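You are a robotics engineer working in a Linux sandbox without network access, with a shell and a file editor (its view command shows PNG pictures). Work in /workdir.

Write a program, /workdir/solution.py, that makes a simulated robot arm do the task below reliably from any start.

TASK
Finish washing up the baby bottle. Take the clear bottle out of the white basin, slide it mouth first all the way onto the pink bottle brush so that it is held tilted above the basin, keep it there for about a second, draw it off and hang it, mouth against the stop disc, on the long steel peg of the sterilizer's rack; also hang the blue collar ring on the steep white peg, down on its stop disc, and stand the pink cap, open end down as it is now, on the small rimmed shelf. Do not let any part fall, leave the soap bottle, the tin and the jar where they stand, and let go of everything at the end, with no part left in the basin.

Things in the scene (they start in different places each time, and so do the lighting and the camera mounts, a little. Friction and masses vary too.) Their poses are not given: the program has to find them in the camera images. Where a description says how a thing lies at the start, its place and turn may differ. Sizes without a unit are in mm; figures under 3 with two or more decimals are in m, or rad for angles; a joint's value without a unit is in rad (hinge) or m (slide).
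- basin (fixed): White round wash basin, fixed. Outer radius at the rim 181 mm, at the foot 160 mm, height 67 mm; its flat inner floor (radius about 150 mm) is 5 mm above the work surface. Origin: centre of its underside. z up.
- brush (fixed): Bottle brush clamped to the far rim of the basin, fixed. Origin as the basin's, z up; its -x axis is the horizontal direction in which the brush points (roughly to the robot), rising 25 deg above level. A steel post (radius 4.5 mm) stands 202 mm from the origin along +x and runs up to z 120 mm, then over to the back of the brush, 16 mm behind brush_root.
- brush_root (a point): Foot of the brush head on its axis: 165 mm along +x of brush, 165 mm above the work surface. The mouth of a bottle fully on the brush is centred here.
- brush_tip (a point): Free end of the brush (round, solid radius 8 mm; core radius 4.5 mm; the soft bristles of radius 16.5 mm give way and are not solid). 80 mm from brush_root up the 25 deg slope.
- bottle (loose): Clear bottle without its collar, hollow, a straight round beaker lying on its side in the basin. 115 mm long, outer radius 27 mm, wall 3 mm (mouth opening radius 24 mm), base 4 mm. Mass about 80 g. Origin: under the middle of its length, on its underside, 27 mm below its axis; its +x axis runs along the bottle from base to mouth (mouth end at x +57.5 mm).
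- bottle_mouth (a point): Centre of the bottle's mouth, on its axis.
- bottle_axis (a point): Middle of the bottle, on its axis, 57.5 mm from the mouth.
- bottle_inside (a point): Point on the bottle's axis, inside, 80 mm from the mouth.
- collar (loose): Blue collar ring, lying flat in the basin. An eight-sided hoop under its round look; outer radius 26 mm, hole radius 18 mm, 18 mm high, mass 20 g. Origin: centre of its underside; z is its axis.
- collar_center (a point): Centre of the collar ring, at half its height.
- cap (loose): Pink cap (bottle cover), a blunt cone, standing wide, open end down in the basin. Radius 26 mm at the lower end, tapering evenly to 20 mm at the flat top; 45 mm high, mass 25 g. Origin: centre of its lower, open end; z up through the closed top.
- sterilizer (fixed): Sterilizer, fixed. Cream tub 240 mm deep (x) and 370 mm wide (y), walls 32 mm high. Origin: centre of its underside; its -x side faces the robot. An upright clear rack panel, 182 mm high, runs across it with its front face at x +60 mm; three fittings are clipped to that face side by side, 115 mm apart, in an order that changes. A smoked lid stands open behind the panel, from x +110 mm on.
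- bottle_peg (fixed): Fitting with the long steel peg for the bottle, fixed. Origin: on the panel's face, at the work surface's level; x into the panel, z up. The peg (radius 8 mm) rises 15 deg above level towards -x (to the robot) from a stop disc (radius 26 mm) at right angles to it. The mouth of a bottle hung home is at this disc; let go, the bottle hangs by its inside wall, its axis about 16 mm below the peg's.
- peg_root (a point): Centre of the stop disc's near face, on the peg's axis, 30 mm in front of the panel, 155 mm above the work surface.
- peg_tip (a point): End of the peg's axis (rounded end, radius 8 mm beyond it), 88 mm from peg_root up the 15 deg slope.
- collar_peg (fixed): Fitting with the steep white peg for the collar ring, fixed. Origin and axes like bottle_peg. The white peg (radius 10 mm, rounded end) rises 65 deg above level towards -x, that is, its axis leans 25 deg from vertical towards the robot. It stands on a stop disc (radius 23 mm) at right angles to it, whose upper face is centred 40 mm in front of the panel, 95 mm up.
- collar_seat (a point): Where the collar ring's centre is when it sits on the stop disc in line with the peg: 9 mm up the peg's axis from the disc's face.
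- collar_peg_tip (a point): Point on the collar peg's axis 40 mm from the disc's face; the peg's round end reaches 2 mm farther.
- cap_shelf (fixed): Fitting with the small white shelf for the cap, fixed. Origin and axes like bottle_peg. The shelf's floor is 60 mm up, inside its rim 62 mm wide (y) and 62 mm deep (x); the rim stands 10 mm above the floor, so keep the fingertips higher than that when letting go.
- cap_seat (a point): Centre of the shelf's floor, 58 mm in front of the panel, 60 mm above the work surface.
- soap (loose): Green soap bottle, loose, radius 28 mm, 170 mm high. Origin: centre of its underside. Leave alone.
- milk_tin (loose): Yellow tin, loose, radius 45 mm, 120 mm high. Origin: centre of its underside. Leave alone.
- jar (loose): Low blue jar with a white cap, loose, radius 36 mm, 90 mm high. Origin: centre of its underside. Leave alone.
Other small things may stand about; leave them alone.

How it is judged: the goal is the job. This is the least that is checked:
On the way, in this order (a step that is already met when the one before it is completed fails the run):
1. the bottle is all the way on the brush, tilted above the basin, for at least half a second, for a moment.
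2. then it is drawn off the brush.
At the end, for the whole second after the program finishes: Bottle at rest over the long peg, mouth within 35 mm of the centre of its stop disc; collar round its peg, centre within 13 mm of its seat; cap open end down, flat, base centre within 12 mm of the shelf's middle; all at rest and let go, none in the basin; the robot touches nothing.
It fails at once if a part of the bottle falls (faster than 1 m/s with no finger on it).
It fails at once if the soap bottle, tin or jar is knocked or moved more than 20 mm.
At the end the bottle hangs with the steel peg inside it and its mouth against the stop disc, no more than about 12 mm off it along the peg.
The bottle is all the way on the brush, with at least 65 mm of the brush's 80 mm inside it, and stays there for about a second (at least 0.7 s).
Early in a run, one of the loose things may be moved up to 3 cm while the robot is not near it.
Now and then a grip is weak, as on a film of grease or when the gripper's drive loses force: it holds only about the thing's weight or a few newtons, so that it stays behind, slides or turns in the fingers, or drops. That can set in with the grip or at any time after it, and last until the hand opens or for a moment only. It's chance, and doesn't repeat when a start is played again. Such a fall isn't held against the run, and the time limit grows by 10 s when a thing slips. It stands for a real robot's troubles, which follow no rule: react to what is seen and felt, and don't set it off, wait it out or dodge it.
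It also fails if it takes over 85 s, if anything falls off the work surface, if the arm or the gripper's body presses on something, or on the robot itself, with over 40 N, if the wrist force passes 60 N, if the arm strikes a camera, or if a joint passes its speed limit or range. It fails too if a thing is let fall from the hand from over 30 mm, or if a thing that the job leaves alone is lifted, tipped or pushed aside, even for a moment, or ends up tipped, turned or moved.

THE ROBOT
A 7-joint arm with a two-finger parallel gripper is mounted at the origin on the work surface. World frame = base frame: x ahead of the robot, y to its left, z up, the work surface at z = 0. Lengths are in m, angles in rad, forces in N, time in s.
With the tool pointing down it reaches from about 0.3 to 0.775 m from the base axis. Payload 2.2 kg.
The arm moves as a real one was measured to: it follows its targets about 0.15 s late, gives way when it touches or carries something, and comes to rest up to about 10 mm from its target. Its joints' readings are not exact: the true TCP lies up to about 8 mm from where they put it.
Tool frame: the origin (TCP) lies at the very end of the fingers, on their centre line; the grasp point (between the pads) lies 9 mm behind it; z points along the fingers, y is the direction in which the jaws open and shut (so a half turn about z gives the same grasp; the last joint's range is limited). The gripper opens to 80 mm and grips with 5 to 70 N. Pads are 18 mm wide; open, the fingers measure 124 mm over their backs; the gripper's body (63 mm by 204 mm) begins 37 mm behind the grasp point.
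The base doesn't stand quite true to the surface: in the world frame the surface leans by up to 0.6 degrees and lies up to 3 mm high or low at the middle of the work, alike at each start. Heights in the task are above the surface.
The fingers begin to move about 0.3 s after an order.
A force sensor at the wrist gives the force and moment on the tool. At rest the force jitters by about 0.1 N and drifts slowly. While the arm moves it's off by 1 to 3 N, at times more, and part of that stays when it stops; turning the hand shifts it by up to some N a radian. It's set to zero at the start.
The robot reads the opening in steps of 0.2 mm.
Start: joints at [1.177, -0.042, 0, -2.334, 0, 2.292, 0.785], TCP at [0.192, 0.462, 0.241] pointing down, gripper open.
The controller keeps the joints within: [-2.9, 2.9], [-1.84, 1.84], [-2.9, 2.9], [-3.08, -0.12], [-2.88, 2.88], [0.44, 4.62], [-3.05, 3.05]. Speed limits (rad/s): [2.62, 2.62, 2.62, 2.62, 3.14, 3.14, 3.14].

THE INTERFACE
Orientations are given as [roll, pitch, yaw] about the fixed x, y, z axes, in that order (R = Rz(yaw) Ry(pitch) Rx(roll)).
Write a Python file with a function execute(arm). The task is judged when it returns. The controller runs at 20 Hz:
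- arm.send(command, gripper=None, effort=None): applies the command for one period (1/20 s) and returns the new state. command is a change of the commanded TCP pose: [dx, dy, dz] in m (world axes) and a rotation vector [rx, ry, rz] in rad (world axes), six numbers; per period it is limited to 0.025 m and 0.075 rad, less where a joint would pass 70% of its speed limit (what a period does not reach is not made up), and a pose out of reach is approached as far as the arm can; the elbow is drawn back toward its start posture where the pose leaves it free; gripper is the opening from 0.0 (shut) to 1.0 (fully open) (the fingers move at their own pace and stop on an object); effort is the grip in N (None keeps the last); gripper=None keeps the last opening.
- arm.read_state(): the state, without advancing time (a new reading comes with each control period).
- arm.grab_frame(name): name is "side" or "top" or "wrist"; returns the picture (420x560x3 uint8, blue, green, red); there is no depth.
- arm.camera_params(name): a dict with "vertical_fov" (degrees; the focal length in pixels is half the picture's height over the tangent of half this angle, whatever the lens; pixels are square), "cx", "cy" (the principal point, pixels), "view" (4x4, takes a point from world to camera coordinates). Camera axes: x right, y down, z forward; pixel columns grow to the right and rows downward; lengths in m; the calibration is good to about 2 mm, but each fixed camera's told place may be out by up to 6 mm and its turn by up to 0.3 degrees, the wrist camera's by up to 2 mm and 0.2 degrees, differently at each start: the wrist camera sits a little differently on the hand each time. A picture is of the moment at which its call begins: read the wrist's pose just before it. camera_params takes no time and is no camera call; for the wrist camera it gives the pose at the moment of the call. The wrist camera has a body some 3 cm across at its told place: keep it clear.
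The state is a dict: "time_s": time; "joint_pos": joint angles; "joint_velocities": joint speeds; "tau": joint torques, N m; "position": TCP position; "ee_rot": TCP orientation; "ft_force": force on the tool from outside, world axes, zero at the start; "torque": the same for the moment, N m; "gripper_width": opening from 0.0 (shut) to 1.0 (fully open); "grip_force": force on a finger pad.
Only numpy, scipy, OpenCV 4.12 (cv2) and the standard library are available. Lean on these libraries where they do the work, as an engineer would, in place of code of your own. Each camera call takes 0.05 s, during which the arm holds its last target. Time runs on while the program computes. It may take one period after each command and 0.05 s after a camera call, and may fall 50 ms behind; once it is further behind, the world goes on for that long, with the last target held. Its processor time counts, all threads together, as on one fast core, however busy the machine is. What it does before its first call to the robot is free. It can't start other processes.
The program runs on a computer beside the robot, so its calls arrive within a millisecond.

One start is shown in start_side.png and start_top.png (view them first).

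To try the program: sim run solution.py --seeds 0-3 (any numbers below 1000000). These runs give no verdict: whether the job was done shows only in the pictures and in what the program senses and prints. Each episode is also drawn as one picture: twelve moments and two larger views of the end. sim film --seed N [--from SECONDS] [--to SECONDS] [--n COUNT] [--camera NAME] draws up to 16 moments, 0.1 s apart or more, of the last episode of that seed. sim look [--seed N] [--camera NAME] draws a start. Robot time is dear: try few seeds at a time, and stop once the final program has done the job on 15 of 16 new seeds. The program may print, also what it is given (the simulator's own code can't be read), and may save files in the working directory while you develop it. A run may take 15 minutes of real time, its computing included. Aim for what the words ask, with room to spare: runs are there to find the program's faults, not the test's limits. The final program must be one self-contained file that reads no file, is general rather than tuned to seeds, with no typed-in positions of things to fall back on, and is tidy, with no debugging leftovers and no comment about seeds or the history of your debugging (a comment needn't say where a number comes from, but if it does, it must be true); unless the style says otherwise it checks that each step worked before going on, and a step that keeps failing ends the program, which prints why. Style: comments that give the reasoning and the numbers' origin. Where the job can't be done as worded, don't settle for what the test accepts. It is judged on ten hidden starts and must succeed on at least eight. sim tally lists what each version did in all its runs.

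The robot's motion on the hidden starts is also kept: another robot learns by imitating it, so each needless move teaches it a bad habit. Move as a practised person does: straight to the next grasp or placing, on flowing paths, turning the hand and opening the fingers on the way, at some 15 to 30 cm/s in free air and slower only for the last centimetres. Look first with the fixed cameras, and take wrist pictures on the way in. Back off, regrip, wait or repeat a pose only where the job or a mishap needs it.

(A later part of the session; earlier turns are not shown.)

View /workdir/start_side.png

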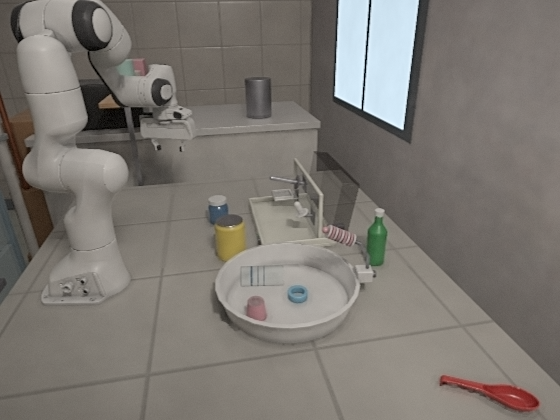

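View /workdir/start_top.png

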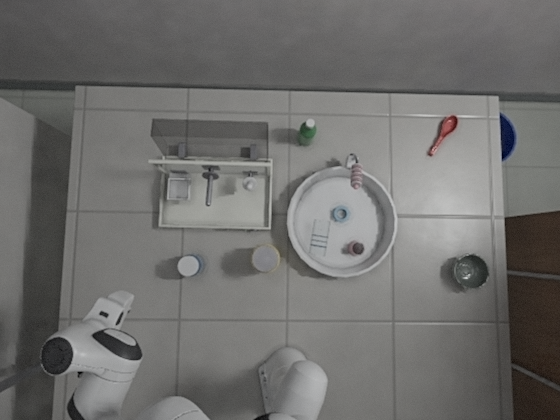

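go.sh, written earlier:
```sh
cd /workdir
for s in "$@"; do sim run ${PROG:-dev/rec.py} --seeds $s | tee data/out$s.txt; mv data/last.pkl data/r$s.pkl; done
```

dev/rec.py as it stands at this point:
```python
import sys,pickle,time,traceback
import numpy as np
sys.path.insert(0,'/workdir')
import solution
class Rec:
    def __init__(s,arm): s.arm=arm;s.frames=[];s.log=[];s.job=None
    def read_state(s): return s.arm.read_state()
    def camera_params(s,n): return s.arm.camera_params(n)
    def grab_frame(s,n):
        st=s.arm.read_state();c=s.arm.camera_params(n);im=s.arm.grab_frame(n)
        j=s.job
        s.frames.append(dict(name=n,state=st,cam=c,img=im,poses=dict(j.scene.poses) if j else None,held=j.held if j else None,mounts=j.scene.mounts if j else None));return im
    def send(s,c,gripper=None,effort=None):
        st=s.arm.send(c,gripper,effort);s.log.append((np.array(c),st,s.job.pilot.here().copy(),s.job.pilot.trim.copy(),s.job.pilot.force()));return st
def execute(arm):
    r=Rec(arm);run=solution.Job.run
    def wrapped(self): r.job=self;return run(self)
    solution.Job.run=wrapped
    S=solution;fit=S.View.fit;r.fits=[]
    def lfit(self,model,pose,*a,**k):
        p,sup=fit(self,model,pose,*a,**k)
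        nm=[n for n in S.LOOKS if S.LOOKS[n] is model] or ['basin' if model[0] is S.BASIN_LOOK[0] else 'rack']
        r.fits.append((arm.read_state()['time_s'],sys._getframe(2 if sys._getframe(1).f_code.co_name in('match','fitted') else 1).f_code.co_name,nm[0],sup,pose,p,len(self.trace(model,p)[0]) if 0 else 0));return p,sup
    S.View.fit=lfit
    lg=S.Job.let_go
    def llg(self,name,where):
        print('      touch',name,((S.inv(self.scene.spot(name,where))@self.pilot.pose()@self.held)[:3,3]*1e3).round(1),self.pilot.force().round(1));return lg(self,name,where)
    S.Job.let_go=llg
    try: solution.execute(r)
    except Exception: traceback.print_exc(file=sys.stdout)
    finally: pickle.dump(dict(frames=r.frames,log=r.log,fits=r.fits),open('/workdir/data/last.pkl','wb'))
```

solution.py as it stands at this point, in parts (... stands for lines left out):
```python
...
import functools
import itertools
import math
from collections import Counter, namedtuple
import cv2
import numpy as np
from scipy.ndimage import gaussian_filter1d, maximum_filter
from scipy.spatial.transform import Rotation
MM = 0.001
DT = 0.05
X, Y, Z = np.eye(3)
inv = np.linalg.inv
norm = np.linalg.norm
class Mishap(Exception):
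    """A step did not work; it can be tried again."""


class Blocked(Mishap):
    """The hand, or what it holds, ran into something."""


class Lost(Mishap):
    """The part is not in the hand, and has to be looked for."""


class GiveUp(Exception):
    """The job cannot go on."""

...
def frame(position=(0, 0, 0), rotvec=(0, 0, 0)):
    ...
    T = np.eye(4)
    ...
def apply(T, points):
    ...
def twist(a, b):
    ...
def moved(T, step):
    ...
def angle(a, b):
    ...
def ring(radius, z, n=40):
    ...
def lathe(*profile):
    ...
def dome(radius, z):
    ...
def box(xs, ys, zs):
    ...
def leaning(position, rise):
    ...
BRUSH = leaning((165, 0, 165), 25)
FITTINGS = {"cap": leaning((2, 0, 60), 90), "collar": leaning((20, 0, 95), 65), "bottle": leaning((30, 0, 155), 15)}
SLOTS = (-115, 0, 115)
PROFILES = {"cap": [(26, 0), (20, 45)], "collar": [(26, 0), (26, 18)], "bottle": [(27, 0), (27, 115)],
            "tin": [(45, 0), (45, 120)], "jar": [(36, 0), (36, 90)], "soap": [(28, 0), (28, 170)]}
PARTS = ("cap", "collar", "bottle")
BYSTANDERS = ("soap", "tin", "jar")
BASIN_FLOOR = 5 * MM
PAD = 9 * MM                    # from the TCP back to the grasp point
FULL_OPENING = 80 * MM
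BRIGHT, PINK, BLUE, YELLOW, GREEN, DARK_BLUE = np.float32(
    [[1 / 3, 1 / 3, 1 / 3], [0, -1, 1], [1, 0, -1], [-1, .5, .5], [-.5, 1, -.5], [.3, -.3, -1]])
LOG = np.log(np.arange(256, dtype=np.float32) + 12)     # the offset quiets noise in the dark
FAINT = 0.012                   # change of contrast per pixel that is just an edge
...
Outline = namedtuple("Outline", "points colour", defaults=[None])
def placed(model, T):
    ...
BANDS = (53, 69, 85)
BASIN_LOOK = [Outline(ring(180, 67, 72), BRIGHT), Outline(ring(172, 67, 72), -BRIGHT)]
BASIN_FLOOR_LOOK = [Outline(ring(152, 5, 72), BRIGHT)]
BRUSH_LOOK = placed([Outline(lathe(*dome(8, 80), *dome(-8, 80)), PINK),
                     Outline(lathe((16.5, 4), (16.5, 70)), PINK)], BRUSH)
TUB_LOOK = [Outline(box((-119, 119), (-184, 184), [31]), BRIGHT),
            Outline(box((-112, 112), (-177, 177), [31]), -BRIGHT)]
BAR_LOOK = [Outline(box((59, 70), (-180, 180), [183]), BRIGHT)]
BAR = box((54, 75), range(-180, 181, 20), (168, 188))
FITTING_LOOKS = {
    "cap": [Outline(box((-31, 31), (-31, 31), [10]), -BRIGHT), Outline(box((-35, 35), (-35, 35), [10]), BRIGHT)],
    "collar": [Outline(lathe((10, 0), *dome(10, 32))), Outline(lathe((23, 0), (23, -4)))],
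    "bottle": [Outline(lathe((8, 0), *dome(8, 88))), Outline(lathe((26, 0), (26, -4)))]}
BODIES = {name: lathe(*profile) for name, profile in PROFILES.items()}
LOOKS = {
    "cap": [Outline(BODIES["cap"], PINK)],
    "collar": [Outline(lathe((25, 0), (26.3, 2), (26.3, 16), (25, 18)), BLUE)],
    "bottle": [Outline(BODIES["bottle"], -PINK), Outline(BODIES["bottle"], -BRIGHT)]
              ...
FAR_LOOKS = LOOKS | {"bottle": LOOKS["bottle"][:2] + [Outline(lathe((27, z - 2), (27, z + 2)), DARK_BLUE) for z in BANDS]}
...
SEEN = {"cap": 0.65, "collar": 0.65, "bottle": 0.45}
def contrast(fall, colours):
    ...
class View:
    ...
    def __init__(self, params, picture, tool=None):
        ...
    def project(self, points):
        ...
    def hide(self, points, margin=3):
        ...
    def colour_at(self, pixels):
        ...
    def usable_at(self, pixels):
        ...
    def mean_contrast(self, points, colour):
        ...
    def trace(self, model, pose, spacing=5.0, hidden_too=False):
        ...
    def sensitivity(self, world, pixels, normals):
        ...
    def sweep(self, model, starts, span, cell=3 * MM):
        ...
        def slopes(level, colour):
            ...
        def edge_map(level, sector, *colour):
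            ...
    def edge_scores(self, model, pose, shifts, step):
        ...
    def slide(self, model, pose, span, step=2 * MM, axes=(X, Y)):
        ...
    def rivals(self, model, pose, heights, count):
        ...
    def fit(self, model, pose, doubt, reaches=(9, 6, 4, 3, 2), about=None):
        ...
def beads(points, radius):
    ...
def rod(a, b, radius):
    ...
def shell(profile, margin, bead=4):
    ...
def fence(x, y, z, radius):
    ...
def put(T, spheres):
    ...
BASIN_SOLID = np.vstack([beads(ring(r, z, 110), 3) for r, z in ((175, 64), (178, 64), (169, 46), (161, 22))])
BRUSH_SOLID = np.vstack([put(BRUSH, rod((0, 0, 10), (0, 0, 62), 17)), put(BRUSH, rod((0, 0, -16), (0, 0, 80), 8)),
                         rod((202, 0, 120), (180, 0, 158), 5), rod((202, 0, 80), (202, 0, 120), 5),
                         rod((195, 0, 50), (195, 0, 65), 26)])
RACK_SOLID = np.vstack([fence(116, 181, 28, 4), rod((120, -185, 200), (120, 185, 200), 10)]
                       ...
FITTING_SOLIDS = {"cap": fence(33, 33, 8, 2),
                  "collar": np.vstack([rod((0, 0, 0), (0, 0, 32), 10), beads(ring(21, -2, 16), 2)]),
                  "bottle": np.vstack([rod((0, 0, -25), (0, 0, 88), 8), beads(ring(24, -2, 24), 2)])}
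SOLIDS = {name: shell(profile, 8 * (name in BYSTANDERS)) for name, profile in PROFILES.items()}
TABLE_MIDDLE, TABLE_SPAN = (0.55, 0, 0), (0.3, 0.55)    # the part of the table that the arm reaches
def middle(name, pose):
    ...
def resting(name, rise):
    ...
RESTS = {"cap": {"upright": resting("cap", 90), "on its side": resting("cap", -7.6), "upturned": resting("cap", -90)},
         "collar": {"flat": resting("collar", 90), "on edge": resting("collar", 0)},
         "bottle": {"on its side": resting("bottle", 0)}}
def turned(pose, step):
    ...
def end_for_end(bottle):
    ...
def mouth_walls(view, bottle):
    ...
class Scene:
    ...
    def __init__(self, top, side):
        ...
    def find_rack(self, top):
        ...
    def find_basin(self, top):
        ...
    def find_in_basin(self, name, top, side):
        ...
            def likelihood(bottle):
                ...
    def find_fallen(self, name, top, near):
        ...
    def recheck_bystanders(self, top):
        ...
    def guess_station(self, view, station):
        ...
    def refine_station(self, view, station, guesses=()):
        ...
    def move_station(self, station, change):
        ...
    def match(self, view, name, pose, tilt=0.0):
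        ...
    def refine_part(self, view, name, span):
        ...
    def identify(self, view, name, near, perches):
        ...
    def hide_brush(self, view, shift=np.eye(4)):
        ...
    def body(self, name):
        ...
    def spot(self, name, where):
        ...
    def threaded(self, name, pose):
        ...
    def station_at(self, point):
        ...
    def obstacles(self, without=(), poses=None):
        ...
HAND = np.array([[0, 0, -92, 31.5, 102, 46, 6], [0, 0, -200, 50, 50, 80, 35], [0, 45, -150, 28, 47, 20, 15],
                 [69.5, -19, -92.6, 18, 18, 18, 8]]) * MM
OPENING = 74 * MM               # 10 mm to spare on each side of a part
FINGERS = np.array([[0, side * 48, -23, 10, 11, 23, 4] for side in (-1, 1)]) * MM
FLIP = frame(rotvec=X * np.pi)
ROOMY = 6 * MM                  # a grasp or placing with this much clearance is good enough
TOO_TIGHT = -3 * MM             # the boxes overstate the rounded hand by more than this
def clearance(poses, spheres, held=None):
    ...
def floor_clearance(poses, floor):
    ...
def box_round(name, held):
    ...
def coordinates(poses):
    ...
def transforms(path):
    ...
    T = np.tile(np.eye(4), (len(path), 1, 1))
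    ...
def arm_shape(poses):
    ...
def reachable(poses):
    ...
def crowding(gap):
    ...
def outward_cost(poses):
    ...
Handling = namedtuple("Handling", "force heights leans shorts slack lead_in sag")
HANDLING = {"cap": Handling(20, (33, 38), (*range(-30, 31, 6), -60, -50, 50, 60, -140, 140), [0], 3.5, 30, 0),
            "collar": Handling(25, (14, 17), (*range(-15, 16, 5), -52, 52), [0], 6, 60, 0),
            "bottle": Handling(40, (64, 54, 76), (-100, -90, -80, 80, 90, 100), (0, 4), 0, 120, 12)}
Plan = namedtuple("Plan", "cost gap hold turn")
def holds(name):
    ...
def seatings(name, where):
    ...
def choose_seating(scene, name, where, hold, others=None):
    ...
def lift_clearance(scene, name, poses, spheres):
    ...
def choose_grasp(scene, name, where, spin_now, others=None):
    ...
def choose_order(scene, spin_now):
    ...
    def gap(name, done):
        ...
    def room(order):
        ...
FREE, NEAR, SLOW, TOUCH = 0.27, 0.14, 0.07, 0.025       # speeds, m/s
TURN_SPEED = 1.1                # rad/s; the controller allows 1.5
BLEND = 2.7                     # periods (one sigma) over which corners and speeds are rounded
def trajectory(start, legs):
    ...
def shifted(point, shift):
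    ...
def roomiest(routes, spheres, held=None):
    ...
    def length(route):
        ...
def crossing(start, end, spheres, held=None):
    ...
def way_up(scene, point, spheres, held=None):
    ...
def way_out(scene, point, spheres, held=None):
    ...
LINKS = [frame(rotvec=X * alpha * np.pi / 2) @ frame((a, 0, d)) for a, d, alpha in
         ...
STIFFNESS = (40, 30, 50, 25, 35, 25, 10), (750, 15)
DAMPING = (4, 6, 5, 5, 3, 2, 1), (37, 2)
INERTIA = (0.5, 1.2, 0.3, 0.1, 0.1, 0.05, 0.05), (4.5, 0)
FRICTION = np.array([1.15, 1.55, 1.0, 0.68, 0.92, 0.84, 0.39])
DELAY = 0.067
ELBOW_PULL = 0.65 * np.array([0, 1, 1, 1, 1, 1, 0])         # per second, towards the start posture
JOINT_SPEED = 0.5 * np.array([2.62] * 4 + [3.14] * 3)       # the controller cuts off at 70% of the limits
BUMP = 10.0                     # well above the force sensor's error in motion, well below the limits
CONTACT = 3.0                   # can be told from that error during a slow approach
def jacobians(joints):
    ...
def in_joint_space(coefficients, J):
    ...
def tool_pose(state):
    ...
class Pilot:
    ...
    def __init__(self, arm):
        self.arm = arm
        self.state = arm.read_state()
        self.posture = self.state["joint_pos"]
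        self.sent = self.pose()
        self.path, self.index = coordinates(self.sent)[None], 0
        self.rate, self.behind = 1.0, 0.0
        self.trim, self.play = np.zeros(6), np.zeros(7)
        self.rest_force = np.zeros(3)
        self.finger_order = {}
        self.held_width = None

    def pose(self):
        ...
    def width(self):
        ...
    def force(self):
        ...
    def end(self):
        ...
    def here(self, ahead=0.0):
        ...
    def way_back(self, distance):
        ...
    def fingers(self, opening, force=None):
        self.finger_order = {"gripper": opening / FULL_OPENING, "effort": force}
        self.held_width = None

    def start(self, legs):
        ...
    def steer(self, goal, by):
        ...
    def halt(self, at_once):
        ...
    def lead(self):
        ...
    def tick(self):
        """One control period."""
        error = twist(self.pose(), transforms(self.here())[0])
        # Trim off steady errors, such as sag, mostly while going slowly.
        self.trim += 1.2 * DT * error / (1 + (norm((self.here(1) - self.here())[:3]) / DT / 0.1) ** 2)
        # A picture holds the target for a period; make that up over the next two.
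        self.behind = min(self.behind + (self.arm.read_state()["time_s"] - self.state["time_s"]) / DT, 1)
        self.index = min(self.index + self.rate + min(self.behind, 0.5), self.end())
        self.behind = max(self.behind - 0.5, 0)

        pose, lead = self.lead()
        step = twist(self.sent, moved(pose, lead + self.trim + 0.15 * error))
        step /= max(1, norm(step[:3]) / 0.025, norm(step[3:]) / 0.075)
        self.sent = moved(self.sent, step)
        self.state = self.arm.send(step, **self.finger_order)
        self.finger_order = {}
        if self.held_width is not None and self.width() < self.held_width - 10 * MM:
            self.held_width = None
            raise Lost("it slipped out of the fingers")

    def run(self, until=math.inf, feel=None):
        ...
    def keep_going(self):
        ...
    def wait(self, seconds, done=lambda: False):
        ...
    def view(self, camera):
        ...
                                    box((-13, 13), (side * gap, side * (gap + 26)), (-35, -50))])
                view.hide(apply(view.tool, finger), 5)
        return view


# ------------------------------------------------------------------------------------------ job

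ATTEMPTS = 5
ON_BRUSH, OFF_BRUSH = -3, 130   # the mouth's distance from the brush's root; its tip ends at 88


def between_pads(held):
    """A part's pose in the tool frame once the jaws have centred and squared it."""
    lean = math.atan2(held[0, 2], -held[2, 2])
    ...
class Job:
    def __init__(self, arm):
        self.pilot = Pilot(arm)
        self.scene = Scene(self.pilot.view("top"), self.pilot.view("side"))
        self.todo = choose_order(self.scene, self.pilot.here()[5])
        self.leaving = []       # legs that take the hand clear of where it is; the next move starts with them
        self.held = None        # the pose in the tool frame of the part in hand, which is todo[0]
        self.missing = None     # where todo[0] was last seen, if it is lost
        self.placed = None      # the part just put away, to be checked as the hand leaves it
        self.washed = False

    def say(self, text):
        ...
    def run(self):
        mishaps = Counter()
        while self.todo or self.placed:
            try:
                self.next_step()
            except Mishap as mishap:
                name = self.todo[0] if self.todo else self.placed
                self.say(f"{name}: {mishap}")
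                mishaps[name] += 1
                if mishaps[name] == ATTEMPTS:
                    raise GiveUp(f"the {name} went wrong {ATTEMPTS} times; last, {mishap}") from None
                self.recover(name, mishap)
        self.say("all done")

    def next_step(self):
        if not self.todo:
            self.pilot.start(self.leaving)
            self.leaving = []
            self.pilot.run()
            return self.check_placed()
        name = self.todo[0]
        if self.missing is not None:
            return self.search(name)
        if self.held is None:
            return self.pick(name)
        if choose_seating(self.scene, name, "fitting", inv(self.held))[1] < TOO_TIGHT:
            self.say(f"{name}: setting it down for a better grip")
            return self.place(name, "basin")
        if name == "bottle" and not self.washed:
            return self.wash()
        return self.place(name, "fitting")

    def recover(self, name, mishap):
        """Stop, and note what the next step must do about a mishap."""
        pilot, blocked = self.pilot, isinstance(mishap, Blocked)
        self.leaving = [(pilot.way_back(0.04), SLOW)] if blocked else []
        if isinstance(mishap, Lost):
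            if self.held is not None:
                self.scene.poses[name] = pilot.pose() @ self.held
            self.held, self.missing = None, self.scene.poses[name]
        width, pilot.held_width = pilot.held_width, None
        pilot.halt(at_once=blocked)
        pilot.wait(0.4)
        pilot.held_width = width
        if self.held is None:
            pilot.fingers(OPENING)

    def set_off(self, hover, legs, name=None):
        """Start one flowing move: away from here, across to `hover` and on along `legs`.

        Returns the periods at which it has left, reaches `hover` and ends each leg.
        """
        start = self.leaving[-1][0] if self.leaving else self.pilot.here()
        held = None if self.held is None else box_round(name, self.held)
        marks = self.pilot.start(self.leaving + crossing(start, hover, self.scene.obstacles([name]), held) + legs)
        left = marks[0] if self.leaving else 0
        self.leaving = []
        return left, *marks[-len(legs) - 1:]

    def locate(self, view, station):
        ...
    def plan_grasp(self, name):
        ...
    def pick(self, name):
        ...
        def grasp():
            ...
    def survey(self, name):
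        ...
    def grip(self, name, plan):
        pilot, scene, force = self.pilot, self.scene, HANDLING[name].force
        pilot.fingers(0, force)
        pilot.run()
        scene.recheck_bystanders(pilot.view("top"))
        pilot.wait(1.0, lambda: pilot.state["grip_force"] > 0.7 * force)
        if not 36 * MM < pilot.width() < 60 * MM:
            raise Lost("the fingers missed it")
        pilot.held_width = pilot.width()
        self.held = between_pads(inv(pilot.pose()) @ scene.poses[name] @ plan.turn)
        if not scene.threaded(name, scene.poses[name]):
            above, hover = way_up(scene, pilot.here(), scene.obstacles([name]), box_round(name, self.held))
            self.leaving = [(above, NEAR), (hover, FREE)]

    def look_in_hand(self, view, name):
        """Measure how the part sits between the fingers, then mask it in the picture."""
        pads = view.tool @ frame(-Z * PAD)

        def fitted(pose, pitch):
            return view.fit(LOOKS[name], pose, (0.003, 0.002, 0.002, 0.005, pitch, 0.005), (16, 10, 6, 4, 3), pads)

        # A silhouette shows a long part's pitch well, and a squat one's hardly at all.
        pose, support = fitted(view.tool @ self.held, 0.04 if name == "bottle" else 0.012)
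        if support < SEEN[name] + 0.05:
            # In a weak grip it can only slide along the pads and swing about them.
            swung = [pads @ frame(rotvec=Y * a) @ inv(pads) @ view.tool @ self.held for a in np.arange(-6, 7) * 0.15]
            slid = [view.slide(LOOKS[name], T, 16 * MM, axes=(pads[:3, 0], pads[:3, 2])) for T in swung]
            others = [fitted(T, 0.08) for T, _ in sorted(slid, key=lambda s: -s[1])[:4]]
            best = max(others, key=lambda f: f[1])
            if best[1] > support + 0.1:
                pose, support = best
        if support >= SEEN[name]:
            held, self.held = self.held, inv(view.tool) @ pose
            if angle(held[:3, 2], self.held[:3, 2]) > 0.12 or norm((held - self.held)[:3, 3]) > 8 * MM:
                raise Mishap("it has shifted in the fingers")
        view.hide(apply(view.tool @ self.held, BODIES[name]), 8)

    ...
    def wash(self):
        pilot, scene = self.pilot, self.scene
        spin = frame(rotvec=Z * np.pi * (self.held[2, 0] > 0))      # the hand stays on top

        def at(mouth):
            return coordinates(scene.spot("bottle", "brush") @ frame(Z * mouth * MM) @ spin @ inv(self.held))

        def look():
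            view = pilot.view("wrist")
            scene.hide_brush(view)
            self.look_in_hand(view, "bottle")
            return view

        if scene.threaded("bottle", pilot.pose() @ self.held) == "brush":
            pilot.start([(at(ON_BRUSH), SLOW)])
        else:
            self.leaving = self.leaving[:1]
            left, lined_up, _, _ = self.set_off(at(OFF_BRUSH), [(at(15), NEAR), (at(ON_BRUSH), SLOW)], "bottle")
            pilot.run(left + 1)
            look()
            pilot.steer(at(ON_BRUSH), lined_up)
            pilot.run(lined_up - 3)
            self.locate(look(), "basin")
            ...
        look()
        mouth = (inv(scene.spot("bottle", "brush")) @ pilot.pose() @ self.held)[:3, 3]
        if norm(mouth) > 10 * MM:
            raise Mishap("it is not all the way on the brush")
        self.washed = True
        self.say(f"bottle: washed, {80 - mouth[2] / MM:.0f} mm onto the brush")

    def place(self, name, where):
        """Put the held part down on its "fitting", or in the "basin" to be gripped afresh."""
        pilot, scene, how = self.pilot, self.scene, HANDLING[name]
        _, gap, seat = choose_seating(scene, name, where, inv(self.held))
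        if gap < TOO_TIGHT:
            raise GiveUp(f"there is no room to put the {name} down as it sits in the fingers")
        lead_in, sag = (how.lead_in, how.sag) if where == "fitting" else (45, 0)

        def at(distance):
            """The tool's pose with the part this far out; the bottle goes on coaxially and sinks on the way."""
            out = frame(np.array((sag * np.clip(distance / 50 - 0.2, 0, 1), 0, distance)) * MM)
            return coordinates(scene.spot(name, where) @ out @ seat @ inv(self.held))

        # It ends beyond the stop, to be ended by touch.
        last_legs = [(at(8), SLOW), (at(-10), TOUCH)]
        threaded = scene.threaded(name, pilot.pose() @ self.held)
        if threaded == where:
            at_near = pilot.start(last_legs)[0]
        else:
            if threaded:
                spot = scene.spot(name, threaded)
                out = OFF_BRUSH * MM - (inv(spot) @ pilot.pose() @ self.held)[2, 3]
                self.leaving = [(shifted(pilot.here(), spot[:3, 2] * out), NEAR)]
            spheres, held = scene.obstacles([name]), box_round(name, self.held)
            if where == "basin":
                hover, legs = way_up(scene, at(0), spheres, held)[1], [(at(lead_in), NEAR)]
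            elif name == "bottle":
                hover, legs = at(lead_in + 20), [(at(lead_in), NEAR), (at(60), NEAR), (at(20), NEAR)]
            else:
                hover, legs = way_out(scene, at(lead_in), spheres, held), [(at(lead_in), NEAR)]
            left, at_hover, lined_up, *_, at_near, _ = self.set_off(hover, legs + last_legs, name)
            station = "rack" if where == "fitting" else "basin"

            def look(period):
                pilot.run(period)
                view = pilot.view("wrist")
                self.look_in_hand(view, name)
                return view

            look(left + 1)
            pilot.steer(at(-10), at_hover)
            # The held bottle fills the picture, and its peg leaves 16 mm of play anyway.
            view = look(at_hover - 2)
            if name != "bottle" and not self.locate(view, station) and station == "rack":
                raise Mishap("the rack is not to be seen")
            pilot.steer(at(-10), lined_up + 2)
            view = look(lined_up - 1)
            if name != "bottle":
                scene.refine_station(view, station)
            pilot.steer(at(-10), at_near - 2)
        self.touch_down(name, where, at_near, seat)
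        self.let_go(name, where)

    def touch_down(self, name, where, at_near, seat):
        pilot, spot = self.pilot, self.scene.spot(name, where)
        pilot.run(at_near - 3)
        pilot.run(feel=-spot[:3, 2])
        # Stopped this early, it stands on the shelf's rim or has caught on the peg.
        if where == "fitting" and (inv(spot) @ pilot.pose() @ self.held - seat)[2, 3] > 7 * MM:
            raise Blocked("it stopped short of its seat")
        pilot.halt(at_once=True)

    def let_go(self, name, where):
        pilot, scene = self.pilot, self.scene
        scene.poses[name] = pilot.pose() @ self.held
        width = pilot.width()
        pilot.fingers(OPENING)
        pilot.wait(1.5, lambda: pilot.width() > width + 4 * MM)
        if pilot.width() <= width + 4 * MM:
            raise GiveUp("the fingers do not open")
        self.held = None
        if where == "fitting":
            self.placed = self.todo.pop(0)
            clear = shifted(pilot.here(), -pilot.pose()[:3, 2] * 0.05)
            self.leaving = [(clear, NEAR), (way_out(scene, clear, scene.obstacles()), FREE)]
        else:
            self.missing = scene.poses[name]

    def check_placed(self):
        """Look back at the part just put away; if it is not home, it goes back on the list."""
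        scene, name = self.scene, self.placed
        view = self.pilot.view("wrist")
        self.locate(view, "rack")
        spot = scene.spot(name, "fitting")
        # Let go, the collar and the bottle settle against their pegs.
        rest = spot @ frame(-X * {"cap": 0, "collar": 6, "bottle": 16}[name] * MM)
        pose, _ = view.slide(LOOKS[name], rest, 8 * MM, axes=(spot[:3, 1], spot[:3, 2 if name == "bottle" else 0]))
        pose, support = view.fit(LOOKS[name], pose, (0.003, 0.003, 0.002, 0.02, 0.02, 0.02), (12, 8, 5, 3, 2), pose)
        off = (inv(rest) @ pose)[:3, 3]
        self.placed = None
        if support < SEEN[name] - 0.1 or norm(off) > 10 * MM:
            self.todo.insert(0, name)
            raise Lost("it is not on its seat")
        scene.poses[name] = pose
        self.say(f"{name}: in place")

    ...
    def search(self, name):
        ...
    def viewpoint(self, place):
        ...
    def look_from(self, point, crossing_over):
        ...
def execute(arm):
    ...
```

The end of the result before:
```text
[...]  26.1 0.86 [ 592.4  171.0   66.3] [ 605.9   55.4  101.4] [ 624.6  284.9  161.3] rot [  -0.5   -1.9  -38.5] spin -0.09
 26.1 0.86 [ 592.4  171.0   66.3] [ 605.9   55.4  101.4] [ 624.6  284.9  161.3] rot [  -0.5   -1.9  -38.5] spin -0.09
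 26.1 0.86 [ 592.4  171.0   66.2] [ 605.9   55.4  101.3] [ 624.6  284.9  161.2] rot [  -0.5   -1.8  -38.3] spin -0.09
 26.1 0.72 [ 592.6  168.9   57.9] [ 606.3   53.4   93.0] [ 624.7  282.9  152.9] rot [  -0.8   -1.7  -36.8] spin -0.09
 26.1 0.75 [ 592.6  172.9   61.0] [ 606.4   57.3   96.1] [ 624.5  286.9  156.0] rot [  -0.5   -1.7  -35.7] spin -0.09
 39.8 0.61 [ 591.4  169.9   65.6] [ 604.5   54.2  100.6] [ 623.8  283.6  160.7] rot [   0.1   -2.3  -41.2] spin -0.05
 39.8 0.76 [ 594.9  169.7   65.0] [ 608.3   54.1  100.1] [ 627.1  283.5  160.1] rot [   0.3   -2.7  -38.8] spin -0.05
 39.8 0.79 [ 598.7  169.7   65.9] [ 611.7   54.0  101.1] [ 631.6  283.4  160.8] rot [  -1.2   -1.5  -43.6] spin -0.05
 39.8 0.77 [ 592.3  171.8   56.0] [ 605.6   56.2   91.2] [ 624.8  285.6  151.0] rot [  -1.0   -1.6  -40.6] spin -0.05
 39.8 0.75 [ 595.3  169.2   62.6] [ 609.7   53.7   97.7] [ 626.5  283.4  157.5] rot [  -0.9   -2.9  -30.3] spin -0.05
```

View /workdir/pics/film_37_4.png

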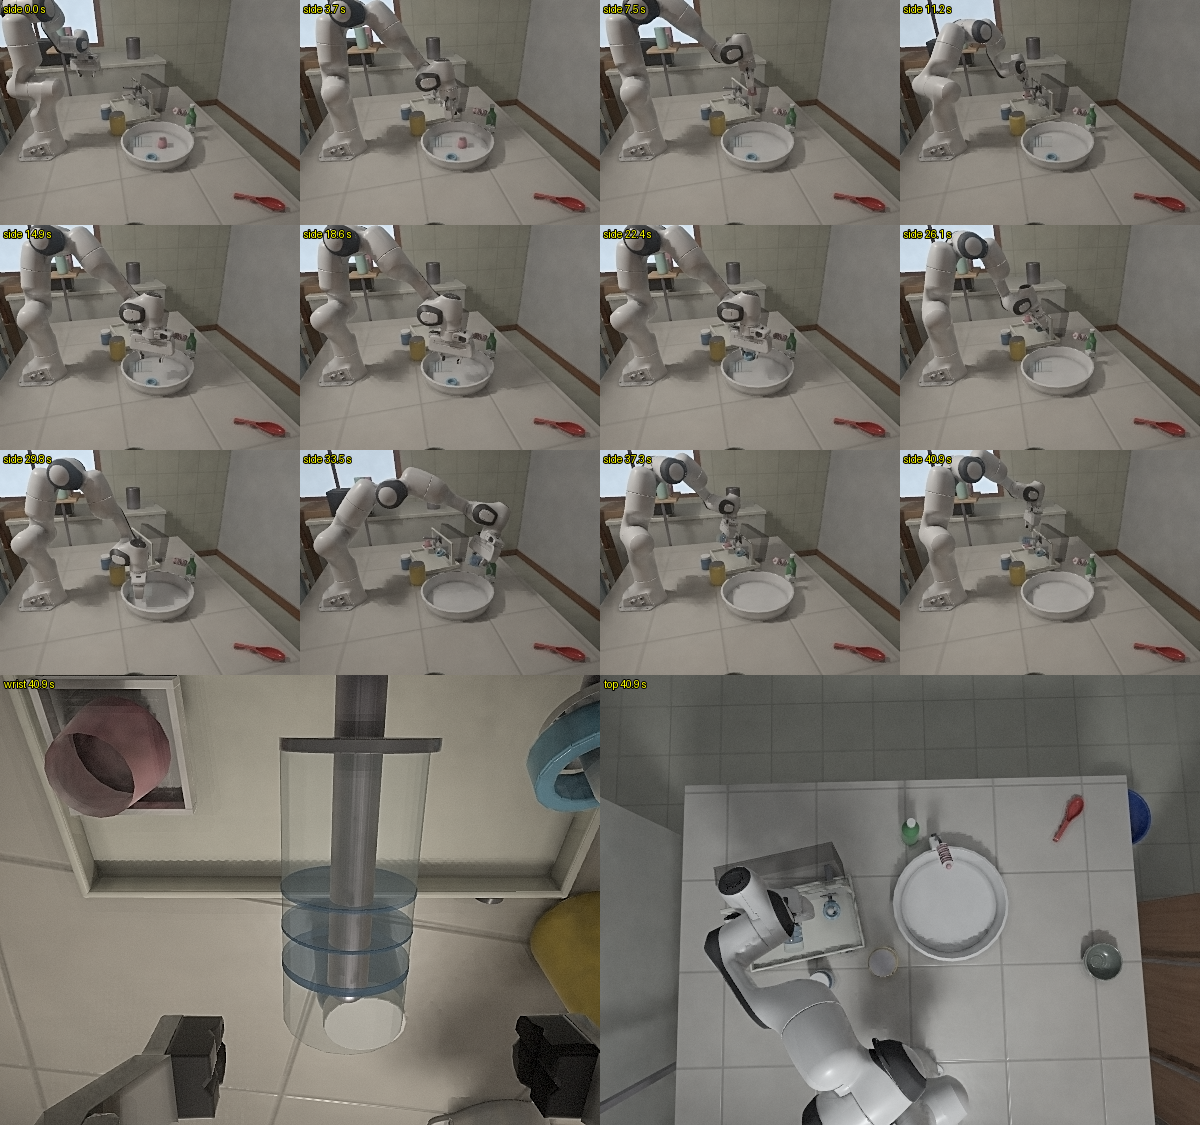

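```bash
cd /workdir && python3 - <<'E'
s=open('solution.py').read()
def rep(a,b,n=1):
    global s
    assert s.count(a)==n,(s.count(a),a)
    s=s.replace(a,b)
rep('''class Lost(Mishap):''','''class Weak(Mishap):
    """The grip has gone slack, or the part has shifted in it."""


class Lost(Mishap):''')
rep('''        self.finger_order = {}
        self.held_width = None

    def pose''','''        self.finger_order = {}
        self.least_width = self.least_grip = 0.0        # while holding: less than these is a slip

    def pose''')
rep('''"effort": force}
        self.held_width = None
''','''"effort": force}
        self.least_width = self.least_grip = 0.0
''')
rep('''        if self.held_width is not None and self.width() < self.held_width - 10 * MM:
            self.held_width = None
            raise Lost("it slipped out of the fingers")
''','''        if self.width() < self.least_width:
            self.fingers(OPENING)
            raise Lost("it slipped out of the fingers")
        if self.state["grip_force"] < self.least_grip:
            self.least_grip = 0.0
            raise Weak("the grip has gone slack")
''')
rep("ATTEMPTS = 5","ATTEMPTS = 7                    # mishaps allowed for one part; a single slip can count as two")
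rep('''        self.washed = False

''','''        self.taken = None       # the plan of the last grasp, and the pose the part had then
        self.mishap = None      # what has just gone wrong, if it is not yet dealt with
        self.washed = False

''')
rep('''                self.recover(name, mishap)
''','''                self.mishap = mishap
''')
rep('''    def next_step(self):
        if not self.todo:''','''    def next_step(self):
        if self.mishap:
            return self.recover()
        if not self.todo:''')
a=s.index('    def recover(self');b=s.index('    def set_off(')
s=s[:a]+'''    def recover(self):
        """Stop after a mishap, and see how things stand."""
        pilot, mishap, self.mishap = self.pilot, self.mishap, None
        blocked = isinstance(mishap, Blocked)
        self.leaving = [(pilot.way_back(0.04), SLOW)] if blocked else []
        if isinstance(mishap, Lost):
            if self.held is not None:
                self.scene.poses[self.todo[0]] = pilot.pose() @ self.held
            self.held, self.missing = None, self.scene.poses[self.todo[0]]
            pilot.fingers(OPENING)
        pilot.halt(at_once=blocked)
        pilot.wait(0.35)
        if self.held is not None:
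            name, (plan, lay) = self.todo[0], self.taken
            if isinstance(mishap, Weak) and norm((pilot.pose() - lay @ plan.turn @ plan.hold)[:3, 3]) < 0.05:
                self.regrip(name)
            else:
                self.measure_hold(pilot.view("wrist"), name)

'''+s[b:]
rep('''        pilot.wait(1.0, lambda''','''        pilot.wait(0.6, lambda''')
rep('''        pilot.held_width = pilot.width()
''','''        pilot.least_width, pilot.least_grip = pilot.width() - 10 * MM, 0.4 * force
        self.taken = plan, scene.poses[name]
''')
rep('''    def look_in_hand(self, view, name):
        """Measure how the part sits between the fingers, then mask it in the picture."""
''','''    def regrip(self, name):
        """Put back a part that has only just been lifted, let go of it and take it afresh."""
        pilot, scene, (plan, lay) = self.pilot, self.scene, self.taken
        pilot.start([(coordinates(lay @ plan.turn @ plan.hold), SLOW)])
        pilot.run(feel=-Z)
        pilot.halt(at_once=True)
        self.let_go(name)
        scene.poses[name] = lay
        if not scene.refine_part(pilot.view("wrist"), name, 9 * MM):
            raise Lost("it did not come to rest as it lay")
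        pilot.start([(coordinates(scene.poses[name] @ plan.turn @ plan.hold), SLOW)])
        pilot.run(pilot.end() - 7)
        self.grip(name, plan)

    def look_in_hand(self, name):
        """A wrist picture, with the held part checked and then masked."""
        view, before = self.pilot.view("wrist"), self.held
        self.measure_hold(view, name)
        if angle(before[:3, 2], self.held[:3, 2]) > 0.12 or norm((before - self.held)[:3, 3]) > 8 * MM:
            raise Weak("it has shifted in the fingers")
        view.hide(apply(view.tool @ self.held, BODIES[name]), 8)
        return view

    def measure_hold(self, view, name):
        """Measure how the part sits between the fingers."""
        self.scene.hide_brush(view)
''')
rep('''            held, self.held = self.held, inv(view.tool) @ pose
            if angle(held[:3, 2], self.held[:3, 2]) > 0.12 or norm((held - self.held)[:3, 3]) > 8 * MM:
                raise Mishap("it has shifted in the fingers")
        view.hide(apply(view.tool @ self.held, BODIES[name]), 8)
''','''            self.held = inv(view.tool) @ pose
''')
rep('''        def look():
            view = pilot.view("wrist")
            scene.hide_brush(view)
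            self.look_in_hand(view, "bottle")
            return view

''','')
rep('''            look()
            pilot.steer(at(ON_BRUSH), lined_up)''','''            self.look_in_hand("bottle")
            pilot.steer(at(ON_BRUSH), lined_up)''')
rep('self.locate(look(), "basin")','self.locate(self.look_in_hand("bottle"), "basin")')
rep('''        look()
        mouth''','''        self.look_in_hand("bottle")
        mouth''')
a=s.index('    def place(self');b=s.index('    def check_placed(')
s=s[:a]+'''    def place(self, name, where):
        """Put the held part down on its "fitting", or in the "basin" to be gripped afresh."""
        pilot, scene, how = self.pilot, self.scene, HANDLING[name]
        _, gap, seat = choose_seating(scene, name, where, inv(self.held))
        if gap < TOO_TIGHT:
            raise GiveUp(f"there is no room to put the {name} down as it sits in the fingers")
        station, lead_in, sag = ("rack", how.lead_in, how.sag) if where == "fitting" else ("basin", 45, 0)

        def at(distance):
            """The tool's pose with the part this far out; the bottle goes on coaxially and sinks on the way."""
            out = frame(np.array((sag * np.clip(distance / 50 - 0.2, 0, 1), 0, distance)) * MM)
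            return coordinates(scene.spot(name, where) @ out @ seat @ inv(self.held))

        def offset():
            return (inv(scene.spot(name, where)) @ pilot.pose() @ self.held - seat)[:3, 3]

        # The way ends beyond the stop, to be cut short by touch.
        last_legs = [(at(8), SLOW), (at(-10), TOUCH)]
        threaded = scene.threaded(name, pilot.pose() @ self.held)
        if not self.leaving and (threaded == where or norm(offset()[:2]) < 4 * MM and offset()[2] < lead_in * MM):
            at_near = pilot.start(last_legs)[0]
        else:
            if threaded:
                spot = scene.spot(name, threaded)
                out = (lead_in if name == "collar" else OFF_BRUSH) * MM - (inv(spot) @ pilot.pose() @ self.held)[2, 3]
                self.leaving = [(shifted(pilot.here(), spot[:3, 2] * out), NEAR)]
            spheres, held = scene.obstacles([name]), box_round(name, self.held)
            if where == "basin":
                hover, legs = way_up(scene, at(0), spheres, held)[1], [(at(lead_in), NEAR)]
            elif name == "bottle":
                hover, legs = at(lead_in + 20), [(at(lead_in), NEAR), (at(60), NEAR), (at(20), NEAR)]
            else:
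                hover, legs = way_out(scene, at(lead_in), spheres, held), [(at(lead_in), NEAR)]
            left, at_hover, lined_up, *_, at_near, _ = self.set_off(hover, legs + last_legs, name)
            pilot.run(left + 1)
            self.look_in_hand(name)
            pilot.steer(at(-10), at_hover)

            # The held bottle fills the picture, and its peg leaves 16 mm of play anyway.
            pilot.run(at_hover - 2)
            view = self.look_in_hand(name)
            if name != "bottle" and not self.locate(view, station) and station == "rack":
                raise Mishap("the rack is not to be seen")
            pilot.steer(at(-10), lined_up + 2)

            pilot.run(lined_up - 1)
            view = self.look_in_hand(name)
            if name != "bottle":
                scene.refine_station(view, station)
            pilot.steer(at(-10), at_near - 2)

        pilot.run(at_near - 3)
        pilot.run(feel=-scene.spot(name, where)[:3, 2])
        # Stopped this early, it stands on the shelf's rim or has caught on the peg.
        if where == "fitting" and offset()[2] > 7 * MM:
            raise Blocked("it stopped short of its seat")
        pilot.halt(at_once=True)
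        self.let_go(name)
        if where == "fitting":
            self.placed = self.todo.pop(0)
            clear = shifted(pilot.here(), -pilot.pose()[:3, 2] * 0.05)
            self.leaving = [(clear, NEAR), (way_out(scene, clear, scene.obstacles()), FREE)]
        else:
            self.missing = scene.poses[name]

    def let_go(self, name):
        pilot = self.pilot
        self.scene.poses[name], self.held = pilot.pose() @ self.held, None
        free = pilot.width() + 4 * MM
        pilot.fingers(OPENING)
        pilot.wait(1.5, lambda: pilot.width() > free)
        if pilot.width() <= free:
            raise GiveUp("the fingers do not open")

'''+s[b:]
open('solution.py','w').write(s)
r=open('dev/rec.py').read()
r=r.replace("def llg(self,name,where):","def llg(self,name):\n        where='fitting'").replace("return lg(self,name,where)","return lg(self,name)")
# fault injection for development: inject.txt holds "part seconds-after-grip mode"
r=r.replace("    def send(s,c,gripper=None,effort=None):\n","""    def send(s,c,gripper=None,effort=None):
        j=s.job;t=s.arm.read_state()['time_s']
        if s.inj and j.held is not None and j.todo[0]==s.inj[0][0]:
            if s.t0 is None: s.t0=t
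            if t-s.t0>=float(s.inj[0][1])-.3:
                mode=s.inj.pop(0)[2];s.t0=None;print('      INJECT',mode,'at %.1f'%t,j.pilot.here()[:3].round(3))
                if mode=='drop': gripper=(j.pilot.width()+.004)/.08;s.reclose=t+.3;s.mask=t+1.5
                if mode=='weak': effort=5
        if s.reclose and t>=s.reclose:
            s.reclose=None
            if gripper is None: gripper=0
        elif s.reclose and gripper is not None and t>s.reclose-.29: s.reclose=None
""").replace("s.job=None","s.job=None;s.t0=None;s.reclose=None;s.inj=[l.split() for l in open('/workdir/dev/inject.txt') if l.strip()]")
open('dev/rec.py','w').write(r)
E
printf 'cap 0.3 weak\ncollar 1.5 drop\n' > dev/inject.txt; bash dev/go.sh 8
```

```text
seed 8: ran (52.92 s, 0.92 s of it while the program computed)
  peaks (forces smoothed over 0.04 s; joint_speed as a share of its limit): {'wrist_N': 6.82, 'joint_speed': 0.44}
  printed:
          INJECT weak at 6.2 [ 0.377 -0.207  0.035]
      6.2 s  cap: the grip has gone slack
          touch cap [-134.6 -453.8  -54.9] [ 0.2  0.  -0.4]
      7.7 s  cap: it did not come to rest as it lay
      9.6 s  cap: found
          touch cap [-0.4 -0.5 -2.4] [-0.6 -0.2  3. ]
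     18.6 s  cap: in place
          INJECT drop at 24.2 [ 0.422 -0.255  0.193]
     24.6 s  collar: the grip has gone slack
     25.1 s  collar: it slipped out of the fingers
     26.6 s  collar: found
          touch collar [-0.1 -0.2 -2.8] [-2.  -0.4  2.4]
     36.7 s  collar: in place
     45.5 s  bottle: washed, 83 mm onto the brush
          touch bottle [-13.2  -0.2  -1.6] [-3.6 -0.8  1.2]
     51.5 s  bottle: in place
     51.5 s  all done
seed 8 drawn, picture: /workdir/pics/film_40_8.png
1 run
```

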